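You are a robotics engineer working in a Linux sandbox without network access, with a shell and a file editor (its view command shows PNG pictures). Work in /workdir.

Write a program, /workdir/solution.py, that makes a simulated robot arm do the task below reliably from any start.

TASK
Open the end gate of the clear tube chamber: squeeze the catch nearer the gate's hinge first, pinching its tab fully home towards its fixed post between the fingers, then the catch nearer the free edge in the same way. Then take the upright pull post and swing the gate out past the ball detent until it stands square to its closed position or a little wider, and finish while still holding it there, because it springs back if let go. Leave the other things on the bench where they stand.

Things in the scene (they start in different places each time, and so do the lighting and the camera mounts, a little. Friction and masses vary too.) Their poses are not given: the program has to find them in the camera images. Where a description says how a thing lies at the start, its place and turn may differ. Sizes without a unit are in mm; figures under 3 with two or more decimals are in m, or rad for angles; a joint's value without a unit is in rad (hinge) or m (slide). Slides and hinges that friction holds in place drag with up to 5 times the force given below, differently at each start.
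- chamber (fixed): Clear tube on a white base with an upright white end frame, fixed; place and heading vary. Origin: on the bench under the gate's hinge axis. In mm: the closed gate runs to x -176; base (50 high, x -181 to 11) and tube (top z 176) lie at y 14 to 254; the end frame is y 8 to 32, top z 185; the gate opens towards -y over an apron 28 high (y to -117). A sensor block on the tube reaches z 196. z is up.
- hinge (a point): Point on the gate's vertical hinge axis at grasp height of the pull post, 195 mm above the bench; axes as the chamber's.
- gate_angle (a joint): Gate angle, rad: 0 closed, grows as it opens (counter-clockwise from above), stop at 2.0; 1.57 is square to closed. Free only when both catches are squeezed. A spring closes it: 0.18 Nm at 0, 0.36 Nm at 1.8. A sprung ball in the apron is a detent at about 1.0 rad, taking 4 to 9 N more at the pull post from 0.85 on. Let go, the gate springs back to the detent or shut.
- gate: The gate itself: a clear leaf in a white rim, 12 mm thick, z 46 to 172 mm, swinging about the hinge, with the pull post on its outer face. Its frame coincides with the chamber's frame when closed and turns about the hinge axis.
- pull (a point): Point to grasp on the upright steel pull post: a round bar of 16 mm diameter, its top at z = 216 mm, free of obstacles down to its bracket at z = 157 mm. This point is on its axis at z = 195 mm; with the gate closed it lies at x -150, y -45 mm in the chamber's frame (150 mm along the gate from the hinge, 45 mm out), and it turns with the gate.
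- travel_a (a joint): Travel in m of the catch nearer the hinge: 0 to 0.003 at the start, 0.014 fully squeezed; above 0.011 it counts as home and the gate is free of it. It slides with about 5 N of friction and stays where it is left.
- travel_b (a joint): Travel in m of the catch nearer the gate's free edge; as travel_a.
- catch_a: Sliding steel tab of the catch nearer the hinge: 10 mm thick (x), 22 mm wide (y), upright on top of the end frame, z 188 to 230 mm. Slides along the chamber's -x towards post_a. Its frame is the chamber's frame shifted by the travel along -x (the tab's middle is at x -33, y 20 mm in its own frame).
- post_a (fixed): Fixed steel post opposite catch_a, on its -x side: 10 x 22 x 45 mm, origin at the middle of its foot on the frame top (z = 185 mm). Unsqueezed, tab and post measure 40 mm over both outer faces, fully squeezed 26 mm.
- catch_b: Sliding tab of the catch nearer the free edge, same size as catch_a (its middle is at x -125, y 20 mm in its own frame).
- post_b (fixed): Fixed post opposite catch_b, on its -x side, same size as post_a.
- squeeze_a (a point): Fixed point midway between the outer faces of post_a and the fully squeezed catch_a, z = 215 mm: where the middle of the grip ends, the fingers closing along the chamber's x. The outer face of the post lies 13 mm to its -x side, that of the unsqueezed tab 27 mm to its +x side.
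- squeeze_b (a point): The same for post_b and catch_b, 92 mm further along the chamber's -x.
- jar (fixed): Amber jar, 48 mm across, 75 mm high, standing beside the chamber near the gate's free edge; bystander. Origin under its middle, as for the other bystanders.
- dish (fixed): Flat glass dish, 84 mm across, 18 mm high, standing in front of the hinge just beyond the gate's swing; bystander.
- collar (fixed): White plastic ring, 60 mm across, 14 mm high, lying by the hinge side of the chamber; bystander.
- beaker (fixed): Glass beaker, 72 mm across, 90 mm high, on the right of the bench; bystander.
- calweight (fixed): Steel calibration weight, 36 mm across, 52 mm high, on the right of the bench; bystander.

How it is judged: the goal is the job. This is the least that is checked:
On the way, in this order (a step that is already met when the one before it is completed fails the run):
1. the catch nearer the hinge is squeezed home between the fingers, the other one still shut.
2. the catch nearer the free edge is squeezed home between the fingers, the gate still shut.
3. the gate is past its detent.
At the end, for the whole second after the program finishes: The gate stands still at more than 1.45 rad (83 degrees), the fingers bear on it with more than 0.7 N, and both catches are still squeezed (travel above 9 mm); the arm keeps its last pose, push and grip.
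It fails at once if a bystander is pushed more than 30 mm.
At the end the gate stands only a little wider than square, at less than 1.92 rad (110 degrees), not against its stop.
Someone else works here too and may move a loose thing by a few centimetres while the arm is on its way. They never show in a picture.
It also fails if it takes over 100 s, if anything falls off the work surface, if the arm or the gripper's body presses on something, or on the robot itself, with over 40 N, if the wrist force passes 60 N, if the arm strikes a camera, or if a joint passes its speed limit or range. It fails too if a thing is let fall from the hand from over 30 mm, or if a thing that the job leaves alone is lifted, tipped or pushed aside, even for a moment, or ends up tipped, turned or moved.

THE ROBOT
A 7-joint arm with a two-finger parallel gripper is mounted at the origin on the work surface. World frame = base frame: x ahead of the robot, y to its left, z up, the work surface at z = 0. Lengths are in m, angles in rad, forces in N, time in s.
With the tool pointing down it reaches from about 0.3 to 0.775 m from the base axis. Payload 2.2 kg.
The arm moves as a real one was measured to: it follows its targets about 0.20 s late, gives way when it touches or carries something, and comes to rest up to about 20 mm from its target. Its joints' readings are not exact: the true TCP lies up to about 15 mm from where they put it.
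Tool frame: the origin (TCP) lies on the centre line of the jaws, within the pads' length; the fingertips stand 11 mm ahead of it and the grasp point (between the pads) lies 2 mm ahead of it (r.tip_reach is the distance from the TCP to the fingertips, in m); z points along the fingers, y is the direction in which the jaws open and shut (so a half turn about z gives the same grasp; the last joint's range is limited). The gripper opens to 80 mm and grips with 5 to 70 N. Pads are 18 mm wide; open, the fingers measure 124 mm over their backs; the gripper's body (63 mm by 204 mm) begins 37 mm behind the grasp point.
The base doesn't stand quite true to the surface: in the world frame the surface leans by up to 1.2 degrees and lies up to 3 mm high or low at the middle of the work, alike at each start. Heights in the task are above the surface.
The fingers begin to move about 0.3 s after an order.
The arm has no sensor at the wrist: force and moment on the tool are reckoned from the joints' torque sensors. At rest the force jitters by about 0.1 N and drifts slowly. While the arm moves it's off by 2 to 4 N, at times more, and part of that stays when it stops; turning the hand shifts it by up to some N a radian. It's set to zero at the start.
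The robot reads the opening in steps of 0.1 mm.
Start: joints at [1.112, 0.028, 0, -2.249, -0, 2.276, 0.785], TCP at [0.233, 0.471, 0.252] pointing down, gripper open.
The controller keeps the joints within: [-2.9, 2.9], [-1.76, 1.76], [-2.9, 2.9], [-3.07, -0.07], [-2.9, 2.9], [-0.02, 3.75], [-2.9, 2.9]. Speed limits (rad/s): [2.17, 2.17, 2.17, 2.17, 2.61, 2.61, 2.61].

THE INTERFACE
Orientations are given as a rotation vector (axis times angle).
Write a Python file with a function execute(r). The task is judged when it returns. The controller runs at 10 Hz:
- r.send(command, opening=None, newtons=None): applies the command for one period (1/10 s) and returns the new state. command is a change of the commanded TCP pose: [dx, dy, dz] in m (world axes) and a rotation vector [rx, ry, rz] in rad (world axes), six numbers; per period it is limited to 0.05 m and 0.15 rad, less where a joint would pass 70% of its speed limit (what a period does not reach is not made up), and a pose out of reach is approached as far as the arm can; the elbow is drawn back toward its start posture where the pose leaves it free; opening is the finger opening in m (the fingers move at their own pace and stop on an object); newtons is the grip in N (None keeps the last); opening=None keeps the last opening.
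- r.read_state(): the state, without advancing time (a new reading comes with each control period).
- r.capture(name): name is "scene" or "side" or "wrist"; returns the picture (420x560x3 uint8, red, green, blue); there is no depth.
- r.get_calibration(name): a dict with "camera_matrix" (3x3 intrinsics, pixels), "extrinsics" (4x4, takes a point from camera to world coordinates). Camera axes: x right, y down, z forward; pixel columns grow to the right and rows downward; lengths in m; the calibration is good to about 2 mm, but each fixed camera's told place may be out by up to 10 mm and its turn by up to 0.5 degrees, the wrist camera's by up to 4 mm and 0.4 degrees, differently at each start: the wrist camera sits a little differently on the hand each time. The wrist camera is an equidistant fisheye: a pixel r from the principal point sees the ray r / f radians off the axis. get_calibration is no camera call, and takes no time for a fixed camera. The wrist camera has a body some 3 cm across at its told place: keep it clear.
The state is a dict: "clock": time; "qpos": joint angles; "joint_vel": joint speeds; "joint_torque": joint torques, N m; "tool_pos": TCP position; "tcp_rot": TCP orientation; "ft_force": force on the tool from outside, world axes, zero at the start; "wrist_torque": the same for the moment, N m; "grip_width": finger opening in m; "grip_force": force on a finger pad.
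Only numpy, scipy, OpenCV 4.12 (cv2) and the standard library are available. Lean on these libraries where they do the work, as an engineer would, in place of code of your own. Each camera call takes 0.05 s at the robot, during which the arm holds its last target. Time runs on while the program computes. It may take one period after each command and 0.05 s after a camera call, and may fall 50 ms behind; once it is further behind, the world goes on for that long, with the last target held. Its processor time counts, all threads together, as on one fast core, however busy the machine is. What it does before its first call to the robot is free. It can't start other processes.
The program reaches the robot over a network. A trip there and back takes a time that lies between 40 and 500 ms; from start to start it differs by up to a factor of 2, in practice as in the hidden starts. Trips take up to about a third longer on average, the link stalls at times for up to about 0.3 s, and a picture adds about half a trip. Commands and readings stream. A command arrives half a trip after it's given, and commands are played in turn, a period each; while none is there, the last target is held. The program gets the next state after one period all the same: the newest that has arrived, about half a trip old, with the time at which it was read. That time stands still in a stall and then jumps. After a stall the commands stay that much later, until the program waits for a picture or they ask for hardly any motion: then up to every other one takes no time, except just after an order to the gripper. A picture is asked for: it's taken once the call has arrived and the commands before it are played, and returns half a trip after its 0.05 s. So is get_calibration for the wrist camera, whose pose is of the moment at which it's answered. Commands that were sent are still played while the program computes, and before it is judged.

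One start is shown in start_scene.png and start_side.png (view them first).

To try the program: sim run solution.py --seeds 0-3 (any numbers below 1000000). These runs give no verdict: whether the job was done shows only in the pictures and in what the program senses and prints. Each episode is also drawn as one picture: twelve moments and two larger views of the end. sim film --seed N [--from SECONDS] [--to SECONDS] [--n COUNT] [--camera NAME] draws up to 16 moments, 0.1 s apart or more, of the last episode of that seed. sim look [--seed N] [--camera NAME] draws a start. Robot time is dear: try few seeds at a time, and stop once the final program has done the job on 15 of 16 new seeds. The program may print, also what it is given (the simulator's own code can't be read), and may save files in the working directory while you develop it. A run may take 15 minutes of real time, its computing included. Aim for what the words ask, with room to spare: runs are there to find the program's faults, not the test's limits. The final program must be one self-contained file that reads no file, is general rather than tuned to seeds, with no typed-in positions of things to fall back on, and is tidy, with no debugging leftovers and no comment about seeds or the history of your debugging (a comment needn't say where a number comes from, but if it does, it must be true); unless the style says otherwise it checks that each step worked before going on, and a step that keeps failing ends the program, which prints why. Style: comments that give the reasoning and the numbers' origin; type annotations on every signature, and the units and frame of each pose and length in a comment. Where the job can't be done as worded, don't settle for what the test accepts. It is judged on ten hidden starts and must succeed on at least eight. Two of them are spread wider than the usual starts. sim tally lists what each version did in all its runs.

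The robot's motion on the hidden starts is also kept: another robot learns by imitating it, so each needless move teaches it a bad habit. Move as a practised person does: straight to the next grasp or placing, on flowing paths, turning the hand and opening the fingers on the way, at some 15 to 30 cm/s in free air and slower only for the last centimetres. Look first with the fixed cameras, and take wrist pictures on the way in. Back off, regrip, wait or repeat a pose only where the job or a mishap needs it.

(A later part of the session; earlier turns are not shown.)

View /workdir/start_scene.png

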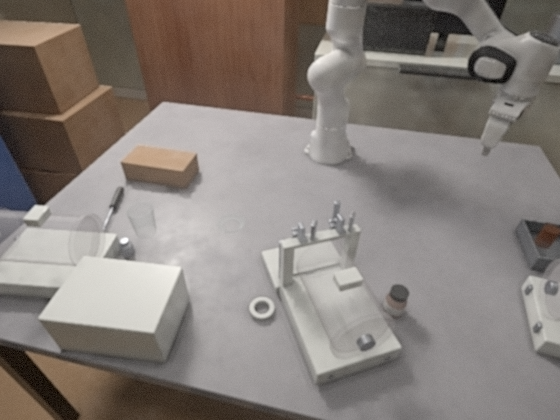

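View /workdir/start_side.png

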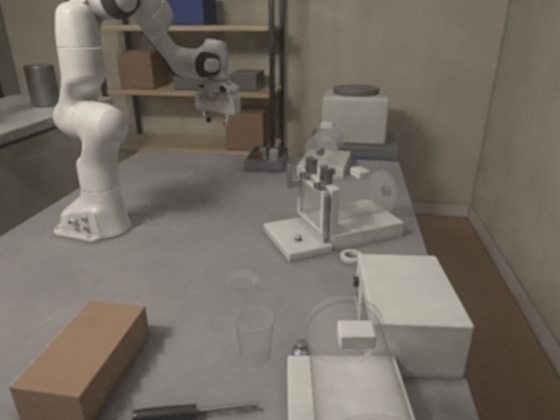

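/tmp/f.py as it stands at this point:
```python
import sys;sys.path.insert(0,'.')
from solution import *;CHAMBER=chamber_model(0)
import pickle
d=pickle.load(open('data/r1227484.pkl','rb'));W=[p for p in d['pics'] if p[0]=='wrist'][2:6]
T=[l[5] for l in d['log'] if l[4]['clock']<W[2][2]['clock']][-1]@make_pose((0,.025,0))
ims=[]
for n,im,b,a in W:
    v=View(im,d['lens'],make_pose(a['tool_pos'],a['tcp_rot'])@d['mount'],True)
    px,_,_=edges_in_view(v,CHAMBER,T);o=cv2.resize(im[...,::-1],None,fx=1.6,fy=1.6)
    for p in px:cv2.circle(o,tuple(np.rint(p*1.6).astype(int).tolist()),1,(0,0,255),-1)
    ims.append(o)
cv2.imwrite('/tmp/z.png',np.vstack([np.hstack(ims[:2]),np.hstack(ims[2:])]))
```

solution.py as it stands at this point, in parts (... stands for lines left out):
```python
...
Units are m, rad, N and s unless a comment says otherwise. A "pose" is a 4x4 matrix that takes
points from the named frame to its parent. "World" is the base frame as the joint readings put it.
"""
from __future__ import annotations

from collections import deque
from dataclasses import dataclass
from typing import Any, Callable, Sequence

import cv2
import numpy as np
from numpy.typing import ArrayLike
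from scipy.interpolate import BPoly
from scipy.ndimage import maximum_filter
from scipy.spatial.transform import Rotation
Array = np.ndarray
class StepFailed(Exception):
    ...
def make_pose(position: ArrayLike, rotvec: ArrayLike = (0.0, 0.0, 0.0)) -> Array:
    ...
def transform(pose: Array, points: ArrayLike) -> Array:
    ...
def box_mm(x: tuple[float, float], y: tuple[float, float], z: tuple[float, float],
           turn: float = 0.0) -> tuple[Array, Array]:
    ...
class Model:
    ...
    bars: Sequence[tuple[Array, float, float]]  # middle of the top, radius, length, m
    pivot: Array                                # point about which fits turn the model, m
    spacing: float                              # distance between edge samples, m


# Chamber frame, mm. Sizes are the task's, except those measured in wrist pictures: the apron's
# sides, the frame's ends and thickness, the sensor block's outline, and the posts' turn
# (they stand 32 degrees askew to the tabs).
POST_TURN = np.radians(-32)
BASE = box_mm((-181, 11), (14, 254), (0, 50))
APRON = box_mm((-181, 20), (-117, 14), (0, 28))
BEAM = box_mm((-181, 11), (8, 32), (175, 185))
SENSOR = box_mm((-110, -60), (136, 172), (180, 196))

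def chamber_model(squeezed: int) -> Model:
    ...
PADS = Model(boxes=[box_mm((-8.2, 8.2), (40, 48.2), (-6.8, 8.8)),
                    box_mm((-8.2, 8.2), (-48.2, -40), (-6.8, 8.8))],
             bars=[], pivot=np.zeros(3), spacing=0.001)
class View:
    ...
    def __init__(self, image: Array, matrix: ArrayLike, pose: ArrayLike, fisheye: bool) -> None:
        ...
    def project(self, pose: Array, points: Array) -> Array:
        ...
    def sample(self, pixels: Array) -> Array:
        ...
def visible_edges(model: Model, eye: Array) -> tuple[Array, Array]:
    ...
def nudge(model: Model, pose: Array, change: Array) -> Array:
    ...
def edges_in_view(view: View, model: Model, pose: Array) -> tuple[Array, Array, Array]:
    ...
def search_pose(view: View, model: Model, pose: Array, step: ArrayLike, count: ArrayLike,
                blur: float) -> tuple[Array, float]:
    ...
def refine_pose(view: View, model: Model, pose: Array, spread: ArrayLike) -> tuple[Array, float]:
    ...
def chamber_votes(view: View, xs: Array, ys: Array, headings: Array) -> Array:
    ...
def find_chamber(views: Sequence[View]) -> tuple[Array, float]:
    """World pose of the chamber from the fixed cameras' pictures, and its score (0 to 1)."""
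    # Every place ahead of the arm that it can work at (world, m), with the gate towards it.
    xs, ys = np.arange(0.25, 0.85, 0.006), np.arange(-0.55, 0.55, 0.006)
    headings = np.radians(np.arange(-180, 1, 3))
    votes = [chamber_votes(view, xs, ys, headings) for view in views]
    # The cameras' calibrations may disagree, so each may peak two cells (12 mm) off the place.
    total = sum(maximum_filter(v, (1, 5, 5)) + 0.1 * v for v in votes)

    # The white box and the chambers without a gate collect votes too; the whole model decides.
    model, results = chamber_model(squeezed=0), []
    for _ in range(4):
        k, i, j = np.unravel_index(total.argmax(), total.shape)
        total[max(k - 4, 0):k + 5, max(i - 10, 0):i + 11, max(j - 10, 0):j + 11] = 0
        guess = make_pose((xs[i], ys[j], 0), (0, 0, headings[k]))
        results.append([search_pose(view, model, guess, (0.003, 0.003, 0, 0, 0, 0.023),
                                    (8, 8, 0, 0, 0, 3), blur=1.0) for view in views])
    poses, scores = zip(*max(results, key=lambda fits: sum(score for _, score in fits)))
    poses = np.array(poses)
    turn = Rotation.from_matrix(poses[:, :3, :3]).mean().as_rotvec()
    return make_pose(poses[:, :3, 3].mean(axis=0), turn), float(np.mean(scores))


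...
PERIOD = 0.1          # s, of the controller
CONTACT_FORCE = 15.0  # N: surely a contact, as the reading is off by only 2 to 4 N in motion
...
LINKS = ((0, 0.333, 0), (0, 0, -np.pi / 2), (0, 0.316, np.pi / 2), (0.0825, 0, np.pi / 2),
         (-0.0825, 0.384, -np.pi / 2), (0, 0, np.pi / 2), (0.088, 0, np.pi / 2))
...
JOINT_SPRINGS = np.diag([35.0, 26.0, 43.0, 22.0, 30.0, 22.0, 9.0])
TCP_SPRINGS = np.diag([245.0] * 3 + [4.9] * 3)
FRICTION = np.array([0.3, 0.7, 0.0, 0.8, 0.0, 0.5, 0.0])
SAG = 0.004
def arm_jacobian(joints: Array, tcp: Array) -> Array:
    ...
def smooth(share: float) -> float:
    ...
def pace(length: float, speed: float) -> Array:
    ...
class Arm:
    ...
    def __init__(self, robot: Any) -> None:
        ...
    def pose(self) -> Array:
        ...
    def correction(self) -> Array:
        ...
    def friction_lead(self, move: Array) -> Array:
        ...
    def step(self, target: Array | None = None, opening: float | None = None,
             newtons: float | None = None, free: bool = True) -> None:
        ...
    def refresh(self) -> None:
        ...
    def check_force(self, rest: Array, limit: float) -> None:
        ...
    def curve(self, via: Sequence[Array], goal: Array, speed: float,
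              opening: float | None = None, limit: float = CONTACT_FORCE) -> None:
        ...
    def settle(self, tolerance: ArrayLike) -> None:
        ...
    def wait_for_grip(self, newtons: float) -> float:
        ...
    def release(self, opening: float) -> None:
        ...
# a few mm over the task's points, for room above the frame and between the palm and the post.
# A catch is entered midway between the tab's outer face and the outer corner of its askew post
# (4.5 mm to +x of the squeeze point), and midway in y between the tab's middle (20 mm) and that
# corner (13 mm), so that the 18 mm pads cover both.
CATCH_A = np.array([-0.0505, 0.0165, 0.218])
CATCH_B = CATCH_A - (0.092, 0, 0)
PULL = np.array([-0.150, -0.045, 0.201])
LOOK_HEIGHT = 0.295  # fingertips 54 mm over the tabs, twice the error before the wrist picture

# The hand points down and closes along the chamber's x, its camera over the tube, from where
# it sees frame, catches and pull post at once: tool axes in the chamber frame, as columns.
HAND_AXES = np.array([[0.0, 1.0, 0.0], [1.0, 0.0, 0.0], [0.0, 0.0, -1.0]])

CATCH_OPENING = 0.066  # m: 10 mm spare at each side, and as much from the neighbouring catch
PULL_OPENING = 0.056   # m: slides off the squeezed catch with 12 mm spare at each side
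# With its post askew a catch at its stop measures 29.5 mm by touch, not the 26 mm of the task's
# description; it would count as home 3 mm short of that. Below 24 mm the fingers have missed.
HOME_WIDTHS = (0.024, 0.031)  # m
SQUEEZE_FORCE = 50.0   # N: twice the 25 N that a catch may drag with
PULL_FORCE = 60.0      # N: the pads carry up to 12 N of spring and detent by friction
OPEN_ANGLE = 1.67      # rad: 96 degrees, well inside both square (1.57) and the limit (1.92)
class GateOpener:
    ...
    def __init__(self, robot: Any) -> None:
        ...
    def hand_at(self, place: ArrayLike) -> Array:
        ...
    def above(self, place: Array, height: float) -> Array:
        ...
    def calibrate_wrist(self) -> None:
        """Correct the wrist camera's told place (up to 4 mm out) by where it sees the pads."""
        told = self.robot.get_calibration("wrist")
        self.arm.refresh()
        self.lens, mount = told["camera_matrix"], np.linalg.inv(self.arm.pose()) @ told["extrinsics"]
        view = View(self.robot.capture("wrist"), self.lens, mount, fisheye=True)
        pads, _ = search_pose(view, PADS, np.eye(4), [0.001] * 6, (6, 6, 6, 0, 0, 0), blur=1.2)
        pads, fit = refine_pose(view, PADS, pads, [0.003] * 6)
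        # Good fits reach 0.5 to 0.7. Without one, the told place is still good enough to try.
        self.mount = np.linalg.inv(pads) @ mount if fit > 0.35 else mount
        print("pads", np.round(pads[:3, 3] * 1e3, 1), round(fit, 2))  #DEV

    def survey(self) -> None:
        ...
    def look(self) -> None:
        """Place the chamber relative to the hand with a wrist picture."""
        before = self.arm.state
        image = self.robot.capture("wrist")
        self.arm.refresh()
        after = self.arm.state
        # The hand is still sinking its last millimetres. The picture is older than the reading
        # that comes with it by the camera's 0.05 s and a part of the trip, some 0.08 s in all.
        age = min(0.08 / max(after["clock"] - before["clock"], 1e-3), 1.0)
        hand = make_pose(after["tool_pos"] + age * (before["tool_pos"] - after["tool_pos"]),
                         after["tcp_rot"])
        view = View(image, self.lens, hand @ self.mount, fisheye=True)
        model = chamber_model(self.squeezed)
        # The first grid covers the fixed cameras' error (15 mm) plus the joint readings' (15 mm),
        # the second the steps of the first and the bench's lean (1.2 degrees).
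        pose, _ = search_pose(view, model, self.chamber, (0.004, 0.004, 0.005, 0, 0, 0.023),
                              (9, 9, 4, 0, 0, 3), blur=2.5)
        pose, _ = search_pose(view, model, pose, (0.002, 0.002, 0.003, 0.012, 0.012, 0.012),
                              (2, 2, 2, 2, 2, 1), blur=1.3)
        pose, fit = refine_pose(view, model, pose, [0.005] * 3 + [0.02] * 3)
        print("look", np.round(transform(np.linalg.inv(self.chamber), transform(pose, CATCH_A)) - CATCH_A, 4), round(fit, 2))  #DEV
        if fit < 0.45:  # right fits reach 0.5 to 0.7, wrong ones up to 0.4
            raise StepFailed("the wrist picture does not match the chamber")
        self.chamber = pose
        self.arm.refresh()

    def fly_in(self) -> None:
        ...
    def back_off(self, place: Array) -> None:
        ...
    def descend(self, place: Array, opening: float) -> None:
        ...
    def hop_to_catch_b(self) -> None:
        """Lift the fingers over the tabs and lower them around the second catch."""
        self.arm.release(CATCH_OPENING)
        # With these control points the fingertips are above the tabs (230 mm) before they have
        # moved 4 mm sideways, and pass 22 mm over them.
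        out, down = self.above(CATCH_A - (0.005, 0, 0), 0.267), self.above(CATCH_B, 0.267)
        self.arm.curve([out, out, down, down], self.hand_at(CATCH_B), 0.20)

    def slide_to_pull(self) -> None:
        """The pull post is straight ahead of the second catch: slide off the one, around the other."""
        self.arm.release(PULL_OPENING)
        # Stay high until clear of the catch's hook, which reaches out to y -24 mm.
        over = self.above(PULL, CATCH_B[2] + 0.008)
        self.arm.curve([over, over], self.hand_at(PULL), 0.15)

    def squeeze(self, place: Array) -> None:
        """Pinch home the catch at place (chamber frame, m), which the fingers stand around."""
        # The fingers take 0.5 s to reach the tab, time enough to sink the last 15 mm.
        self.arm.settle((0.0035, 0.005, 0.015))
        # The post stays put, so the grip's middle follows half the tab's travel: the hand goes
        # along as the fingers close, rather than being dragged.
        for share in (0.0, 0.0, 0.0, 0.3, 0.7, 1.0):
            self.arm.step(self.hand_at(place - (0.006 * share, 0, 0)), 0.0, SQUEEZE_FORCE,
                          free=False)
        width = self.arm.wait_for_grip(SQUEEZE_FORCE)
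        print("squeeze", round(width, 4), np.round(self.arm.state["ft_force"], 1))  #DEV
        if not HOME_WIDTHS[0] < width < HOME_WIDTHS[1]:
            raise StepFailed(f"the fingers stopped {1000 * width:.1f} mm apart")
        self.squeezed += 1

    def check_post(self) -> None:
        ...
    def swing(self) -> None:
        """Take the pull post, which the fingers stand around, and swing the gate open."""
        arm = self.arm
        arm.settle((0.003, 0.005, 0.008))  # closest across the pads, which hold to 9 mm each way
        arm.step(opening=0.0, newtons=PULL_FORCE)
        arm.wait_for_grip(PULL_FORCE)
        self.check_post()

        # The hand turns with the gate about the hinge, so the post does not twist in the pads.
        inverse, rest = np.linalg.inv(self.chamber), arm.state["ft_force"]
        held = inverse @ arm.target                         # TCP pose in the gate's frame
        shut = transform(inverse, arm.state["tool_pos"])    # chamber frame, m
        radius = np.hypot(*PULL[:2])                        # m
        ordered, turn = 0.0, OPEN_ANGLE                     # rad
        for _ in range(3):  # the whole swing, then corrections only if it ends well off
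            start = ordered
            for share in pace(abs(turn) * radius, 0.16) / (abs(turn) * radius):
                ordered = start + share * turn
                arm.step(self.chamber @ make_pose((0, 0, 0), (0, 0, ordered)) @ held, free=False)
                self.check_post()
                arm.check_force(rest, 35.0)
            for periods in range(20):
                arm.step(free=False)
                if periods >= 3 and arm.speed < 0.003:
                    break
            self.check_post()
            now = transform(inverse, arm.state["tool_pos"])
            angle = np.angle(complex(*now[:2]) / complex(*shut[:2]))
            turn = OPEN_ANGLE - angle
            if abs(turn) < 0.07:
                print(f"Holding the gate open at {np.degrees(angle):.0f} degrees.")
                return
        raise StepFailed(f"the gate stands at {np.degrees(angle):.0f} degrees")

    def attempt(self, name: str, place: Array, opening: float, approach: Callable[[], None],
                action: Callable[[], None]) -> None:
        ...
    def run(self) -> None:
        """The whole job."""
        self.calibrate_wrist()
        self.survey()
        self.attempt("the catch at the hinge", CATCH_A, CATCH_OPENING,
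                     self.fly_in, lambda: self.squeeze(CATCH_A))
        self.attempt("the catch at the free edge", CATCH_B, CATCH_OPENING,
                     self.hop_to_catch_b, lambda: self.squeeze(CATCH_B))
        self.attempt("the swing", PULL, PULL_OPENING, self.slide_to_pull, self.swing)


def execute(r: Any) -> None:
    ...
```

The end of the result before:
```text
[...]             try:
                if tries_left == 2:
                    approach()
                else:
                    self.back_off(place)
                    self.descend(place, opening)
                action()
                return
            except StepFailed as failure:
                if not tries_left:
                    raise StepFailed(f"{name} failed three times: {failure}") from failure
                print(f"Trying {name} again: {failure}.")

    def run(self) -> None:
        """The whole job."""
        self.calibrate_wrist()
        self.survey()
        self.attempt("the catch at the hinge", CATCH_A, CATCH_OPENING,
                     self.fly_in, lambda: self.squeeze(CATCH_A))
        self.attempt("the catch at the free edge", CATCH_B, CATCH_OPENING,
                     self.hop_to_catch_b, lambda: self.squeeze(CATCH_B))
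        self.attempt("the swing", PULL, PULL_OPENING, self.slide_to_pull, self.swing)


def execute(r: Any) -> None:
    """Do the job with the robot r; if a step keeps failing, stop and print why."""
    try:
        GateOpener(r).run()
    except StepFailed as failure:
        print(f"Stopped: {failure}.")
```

```bash
cd /workdir; sed -i '/#DEV/d' solution.py; python3 - <<'E'
s=open('solution.py').read()
def rep(a,b):
    global s
    assert s.count(a)==1,a
    s=s.replace(a,b)
def between(a,b,new):
    global s
    i=s.index(a);j=s.index(b,i);s=s[:i]+new+s[j:]
rep("from typing import","from functools import partial\nfrom typing import")
rep("lambda: self.squeeze(CATCH_A)","partial(self.squeeze, CATCH_A)");rep("lambda: self.squeeze(CATCH_B)","partial(self.squeeze, CATCH_B)")
rep("poses, scores = zip(*max(results, key=lambda fits: sum(score for _, score in fits)))","poses, scores = zip(*results[np.argmax([sum(score for _, score in fits) for fits in results])])")
rep("(they stand 32 degrees","(they stand about 32 degrees")
rep("54 mm over the tabs, twice the error before the wrist picture","54 mm over the tabs, whose height may still be 20 mm out")
rep("LOOK_HEIGHT = 0.295  # fingertips","LOOK_HEIGHT = 0.295  # m: fingertips")
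rep("10 mm spare at each side, and as much from the neighbouring catch","11 mm spare at each side, and 14 mm to the neighbouring catch")
rep("with 12 mm spare","with 13 mm spare")
rep("moved 4 mm sideways, and pass 22 mm over them","moved 2 mm sideways, and pass 23 mm over them")
rep("wrong ones up to 0.4","wrong ones up to 0.42")
rep('''        self.lens, mount = told["camera_matrix"], np.linalg.inv(self.arm.pose()) @ told["extrinsics"]
        view = View(self.robot.capture("wrist"), self.lens, mount, fisheye=True)
''','''        self.lens = told["camera_matrix"]
        self.mount = np.linalg.inv(self.arm.pose()) @ told["extrinsics"]
        view = View(self.robot.capture("wrist"), self.lens, self.mount, fisheye=True)
''')
between("        # Good fits reach","    def look",'''        if fit > 0.35:  # right fits reach 0.5 to 0.7
            self.mount = np.linalg.inv(pads) @ self.mount
        else:
            print("The pads do not show clearly; going by the wrist camera's told place.")

    def survey(self) -> None:
        """Find the chamber with the fixed cameras."""
        for _ in range(3):
            views = []
            for name in ("scene", "side"):
                told = self.robot.get_calibration(name)
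                views.append(View(self.robot.capture(name), told["camera_matrix"],
                                  told["extrinsics"], fisheye=False))
            self.chamber, score = find_chamber(views)
            if score > 0.22:  # the chamber scores 0.3 to 0.4, other things up to 0.2
                return
        raise StepFailed("the fixed cameras do not show the chamber")

''')
rep('''        self.squeezed += 1
''','''        self.squeezed += 1
        print(f"Catch {self.squeezed} is home, the fingers {1000 * width:.1f} mm apart.")
''')
rep('"""The pull post is straight ahead of the second catch: slide off the one, around the other."""','"""Slide off the second catch and around the pull post, which stands right before it."""')
rep("        held = inverse @ arm.target                         # TCP pose in the gate's frame","        held = inverse @ arm.target                         # TCP pose in the gate's frame")
rep("# closest across the pads, which hold to 9 mm each way","# m; tightest across the pads, 9 mm to either edge")
rep('''        arm.settle((0.003, 0.005, 0.008))  # m;''','''        arm.settle((0.003, 0.005, 0.008))  # m;''')
rep("self.arm.settle((0.0035, 0.005, 0.015))","self.arm.settle((0.0035, 0.005, 0.015))  # m: across the pads, along the jaws, in height")
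open('solution.py','w').write(s)
E
awk 'length>100' solution.py; sed -n 268,345p solution.py; sim run solution.py --seeds 100-107 | sed 's/(forces.*limit)//'
```

```text

def find_chamber(views: Sequence[View]) -> tuple[Array, float]:
    """World pose of the chamber from the fixed cameras' pictures, and its score (0 to 1)."""
    # Every place ahead of the arm that it can work at (world, m), with the gate towards it.
    xs, ys = np.arange(0.25, 0.85, 0.006), np.arange(-0.55, 0.55, 0.006)
    headings = np.radians(np.arange(-180, 1, 3))
    votes = [chamber_votes(view, xs, ys, headings) for view in views]
    # The cameras' calibrations may disagree, so each may peak two cells (12 mm) off the place.
    total = sum(maximum_filter(v, (1, 5, 5)) + 0.1 * v for v in votes)

    # The white box and the chambers without a gate collect votes too; the whole model decides.
    model, results = chamber_model(squeezed=0), []
    for _ in range(4):
        k, i, j = np.unravel_index(total.argmax(), total.shape)
        total[max(k - 4, 0):k + 5, max(i - 10, 0):i + 11, max(j - 10, 0):j + 11] = 0
        guess = make_pose((xs[i], ys[j], 0), (0, 0, headings[k]))
        results.append([search_pose(view, model, guess, (0.003, 0.003, 0, 0, 0, 0.023),
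                                    (8, 8, 0, 0, 0, 3), blur=1.0) for view in views])
    poses, scores = zip(*results[np.argmax([sum(score for _, score in fits) for fits in results])])
    poses = np.array(poses)
    turn = Rotation.from_matrix(poses[:, :3, :3]).mean().as_rotvec()
    return make_pose(poses[:, :3, 3].mean(axis=0), turn), float(np.mean(scores))


# -------------------------------------------------------------------------------------- motion

PERIOD = 0.1          # s, of the controller
CONTACT_FORCE = 15.0  # N: surely a contact, as the reading is off by only 2 to 4 N in motion

# The arm is a Franka Panda: a (m), d (m) and alpha (rad) of its links in modified DH form.
LINKS = ((0, 0.333, 0), (0, 0, -np.pi / 2), (0, 0.316, np.pi / 2), (0.0825, 0, np.pi / 2),
         (-0.0825, 0.384, -np.pi / 2), (0, 0, np.pi / 2), (0.088, 0, np.pi / 2))
# Fitted to recorded moves: the controller's springs in the joints (N m/rad) and at the TCP
# (N/m, N m/rad), the dry friction (N m) of the joints that matter, and the hand's sag (m).
JOINT_SPRINGS = np.diag([35.0, 26.0, 43.0, 22.0, 30.0, 22.0, 9.0])
TCP_SPRINGS = np.diag([245.0] * 3 + [4.9] * 3)
FRICTION = np.array([0.3, 0.7, 0.0, 0.8, 0.0, 0.5, 0.0])
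SAG = 0.004


def arm_jacobian(joints: Array, tcp: Array) -> Array:
    """Motion of the TCP (world; m and rad) per rad of each joint, given the TCP's position."""
    link, columns = np.eye(4), []
    for (a, d, alpha), angle in zip(LINKS, joints):
        link = link @ make_pose((a, 0, 0), (alpha, 0, 0)) @ make_pose((0, 0, d), (0, 0, angle))
        columns.append(np.r_[np.cross(link[:3, 2], tcp - link[:3, 3]), link[:3, 2]])
    return np.array(columns).T


def smooth(share: float) -> float:
    """Rise from 0 to 1 with no slope at either end."""
    share = min(max(share, 0.0), 1.0)
    return share * share * (3 - 2 * share)


def pace(length: float, speed: float) -> Array:
    """Distance (m) covered after each period along a path of this length, at speed (m/s) at most.

    Braking (0.35 m/s^2) is gentler than starting (0.6), so only the last centimetres are slow.
    """
    marks = np.linspace(0, length, 201)
    middles = (marks[1:] + marks[:-1]) / 2
    speeds = np.minimum(speed, np.sqrt(2 * np.minimum(0.6 * middles, 0.35 * (length - middles))))
    times = np.r_[0, np.cumsum(np.diff(marks) / speeds)]
    return np.interp(np.linspace(0, times[-1], int(times[-1] / PERIOD) + 2)[1:], times, marks)


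class Arm:
    """Moves the TCP along paths, making up for the centimetre or so that joint friction costs."""

    def __init__(self, robot: Any) -> None:
        self.robot = robot
        self.state = robot.read_state()
        self.target = self.pose()              # where the TCP is wanted: world pose
        self.extra = np.zeros(6)               # what is commanded on top of it: world, m and rad
        self.trim = np.array([0.0, 0.0, SAG])  # the part of that learnt from readings: world, m
        self.drag = np.zeros(7)                # which way each joint's friction acts, -1 to 1
        self.speed = 0.0                       # of the TCP, m/s
seed 100: ran (15.47 s, 1.12 s of it while the program computed)
  peaks : {'wrist_N': 8.34, 'joint_speed': 0.52}
  printed:
    Catch 1 is home, the fingers 29.3 mm apart.
    Catch 2 is home, the fingers 29.6 mm apart.
    Holding the gate open at 95 degrees.
seed 101: ran (14.95 s, 0.67 s of it while the program computed)
  peaks : {'wrist_N': 11.08, 'joint_speed': 0.56}
  printed:
    Catch 1 is home, the fingers 29.3 mm apart.
    Catch 2 is home, the fingers 29.6 mm apart.
    Holding the gate open at 95 degrees.
seed 102: ran (15.28 s, 0.92 s of it while the program computed)
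  peaks : {'wrist_N': 10.85, 'joint_speed': 0.56}
  printed:
    Catch 1 is home, the fingers 29.3 mm apart.
    Catch 2 is home, the fingers 29.6 mm apart.
    Holding the gate open at 94 degrees.
seed 103: ran (14.99 s, 0.76 s of it while the program computed)
  peaks : {'wrist_N': 9.68, 'joint_speed': 0.54}
  printed:
    Catch 1 is home, the fingers 29.1 mm apart.
    Catch 2 is home, the fingers 29.7 mm apart.
    Holding the gate open at 96 degrees.
seed 104: ran (14.27 s, 0.81 s of it while the program computed)
  peaks : {'wrist_N': 10.19, 'joint_speed': 0.56}
  printed:
    Catch 1 is home, the fingers 29.1 mm apart.
    Catch 2 is home, the fingers 29.6 mm apart.
    Holding the gate open at 95 degrees.
seed 105: ran (15.74 s, 1.27 s of it while the program computed)
  peaks : {'wrist_N': 11.22, 'joint_speed': 0.56}
  printed:
    Catch 1 is home, the fingers 29.1 mm apart.
    Catch 2 is home, the fingers 29.5 mm apart.
    Holding the gate open at 94 degrees.
seed 106: ran (16.23 s, 1.07 s of it while the program computed)
  peaks : {'wrist_N': 8.85, 'joint_speed': 0.54}
  printed:
    Catch 1 is home, the fingers 29.3 mm apart.
    Catch 2 is home, the fingers 29.6 mm apart.
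    Holding the gate open at 95 degrees.
seed 107: ran (14.68 s, 0.92 s of it while the program computed)
  peaks : {'wrist_N': 10.43, 'joint_speed': 0.55}
  printed:
    Catch 1 is home, the fingers 29.1 mm apart.
    Catch 2 is home, the fingers 29.6 mm apart.
    Holding the gate open at 95 degrees.
seed 100 drawn, picture: /workdir/pics/film_38_100.png
seed 101 drawn, picture: /workdir/pics/film_38_101.png
seed 102 drawn, picture: /workdir/pics/film_38_102.png
seed 103 drawn, picture: /workdir/pics/film_38_103.png
seed 104 drawn, picture: /workdir/pics/film_38_104.png
seed 105 drawn, picture: /workdir/pics/film_38_105.png
seed 106 drawn, picture: /workdir/pics/film_38_106.png
seed 107 drawn, picture: /workdir/pics/film_38_107.png
8 run
```

```bash
cd /workdir; sim run solution.py --seeds 108-115 | sed 's/(forces.*limit)//' | grep -v -E "drawn|printed"; python3 -c "
import cv2,glob,numpy as np
im=[cv2.resize(cv2.imread(glob.glob(f'pics/film_*_{s}.png')[0])[675:],(660,248),interpolation=cv2.INTER_AREA) for s in range(100,116)]
im+=[im[0]*0]*2
cv2.imwrite('/tmp/z.png',np.vstack([np.hstack(im[k*3:k*3+3]) for k in range(6)]))"; sim film --seed 110 --from 4 --to 13 --n 16 --camera side; sim tally
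```

View /tmp/z.png

```text
seed 108: ran (14.85 s, 1.02 s of it while the program computed)
  peaks : {'wrist_N': 9.92, 'joint_speed': 0.55}
    Catch 1 is home, the fingers 29.1 mm apart.
    Catch 2 is home, the fingers 29.6 mm apart.
    Holding the gate open at 95 degrees.
seed 109: ran (15.26 s, 0.9 s of it while the program computed)
  peaks : {'wrist_N': 11.56, 'joint_speed': 0.55}
    Catch 1 is home, the fingers 29.1 mm apart.
    Catch 2 is home, the fingers 29.6 mm apart.
    Holding the gate open at 95 degrees.
seed 110: ran (16.22 s, 1.05 s of it while the program computed)
  peaks : {'wrist_N': 10.71, 'joint_speed': 0.55}
    Catch 1 is home, the fingers 29.1 mm apart.
    Catch 2 is home, the fingers 29.6 mm apart.
    Holding the gate open at 95 degrees.
seed 111: ran (15.39 s, 0.83 s of it while the program computed)
  peaks : {'wrist_N': 10.93, 'joint_speed': 0.5}
    Catch 1 is home, the fingers 29.3 mm apart.
    Catch 2 is home, the fingers 29.6 mm apart.
    Holding the gate open at 96 degrees.
seed 112: ran (14.71 s, 0.66 s of it while the program computed)
  peaks : {'wrist_N': 11.89, 'joint_speed': 0.55}
    Catch 1 is home, the fingers 29.1 mm apart.
    Catch 2 is home, the fingers 29.6 mm apart.
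    Holding the gate open at 95 degrees.
seed 113: ran (15.81 s, 0.93 s of it while the program computed)
  peaks : {'wrist_N': 10.17, 'joint_speed': 0.54}
    Catch 1 is home, the fingers 29.1 mm apart.
    Catch 2 is home, the fingers 29.6 mm apart.
    Holding the gate open at 95 degrees.
seed 114: ran (16.17 s, 0.92 s of it while the program computed)
  peaks : {'wrist_N': 12.72, 'joint_speed': 0.51}
    Catch 1 is home, the fingers 29.1 mm apart.
    Catch 2 is home, the fingers 29.7 mm apart.
    Holding the gate open at 96 degrees.
seed 115: ran (15.32 s, 1.17 s of it while the program computed)
  peaks : {'wrist_N': 9.06, 'joint_speed': 0.51}
    Catch 1 is home, the fingers 29.3 mm apart.
    Catch 2 is home, the fingers 29.7 mm apart.
    Holding the gate open at 95 degrees.
8 run
picture: /workdir/pics/part_1_110.png
version 1, dev/grab.py: 18 runs, on seeds 0-17; peak wrist force 0 N, highest fall 0 mm
version 2, dev/explore.py: 3 runs, on seeds 1-2,10; peak wrist force 1 N, highest fall 0 mm
version 3, dev/rec.py: 1 runs, on seeds 2; peak wrist force 12 N, highest fall 0 mm
version 4, dev/rec.py: 3 runs, on seeds 14-16; peak wrist force 12 N, highest fall 0 mm
version 5, dev/rec.py: 3 runs, on seeds 14-16; peak wrist force 11 N, highest fall 0 mm
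version 6, dev/rec.py: 1 runs, on seeds 12; peak wrist force 24 N, highest fall 0 mm
version 7, dev/rec.py: 1 runs, on seeds 12; peak wrist force 24 N, highest fall 0 mm
version 8, solution.py as it stands: 16 runs, on seeds 100-115; peak wrist force 13 N, highest fall 0 mm
```

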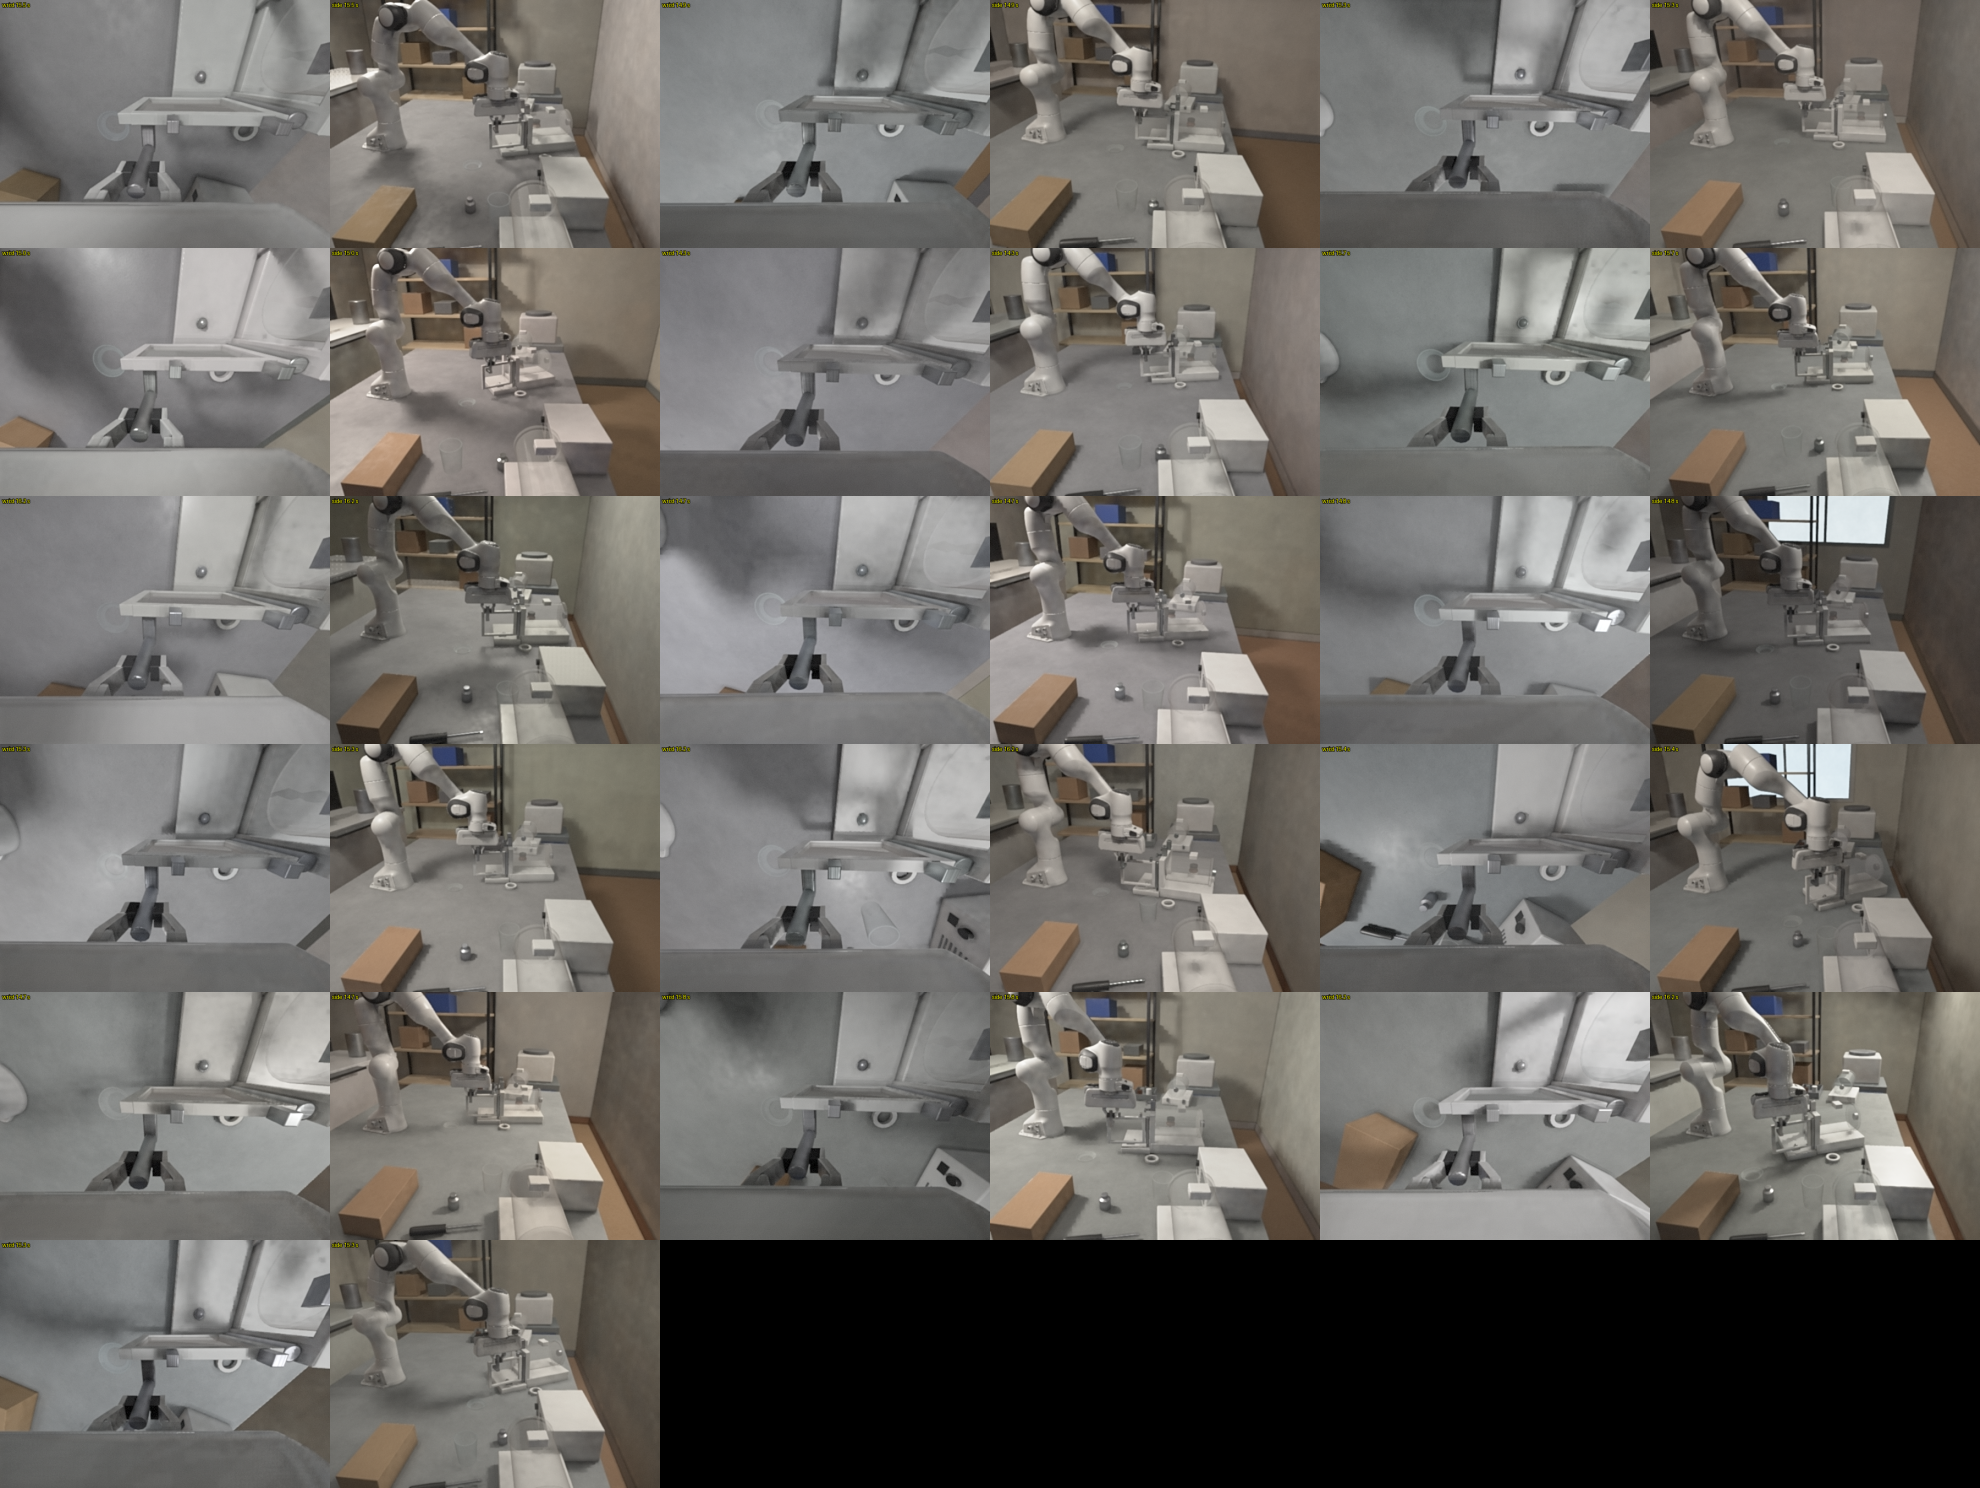

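```bash
cd /workdir; cat > /tmp/g.py <<'E'
import sys;sys.path.insert(0,'.')
from solution import *
import pickle
d=pickle.load(open('data/r1227484.pkl','rb'));n,im,b,a=[p for p in d['pics'] if p[0]=='wrist'][-1]
v=View(im,d['lens'],make_pose(a['tool_pos'],a['tcp_rot'])@d['mount'],True)
m=chamber_model(2);fixed=Model([x for i,x in enumerate(m.boxes) if i not in(7,9)],m.bars,m.pivot,m.spacing)
T,q=refine_pose(v,fixed,d['T'],[.005]*3+[.02]*3)
for x in(-33,-125):
    tab=Model([box_mm((x-5,x+5),(9,31),(188,230))],[],np.array([x,20,210])/1e3,.001)
    P,s=search_pose(v,tab,T@make_pose((-.008,0,0)),[.00025]*6,(40,0,0,0,0,0),.8)
    print('travel mm',-1e3*(np.linalg.inv(T)@P)[0,3],round(s,2),round(q,2))
E
python3 /tmp/g.py; grep -n -i -E "seed|DEV|open\(|pickle" solution.py; wc -l solution.py
```

```text
travel mm 13.000000000000004 0.29 0.65
travel mm 13.999999999999968 0.44 0.65
683 solution.py
```

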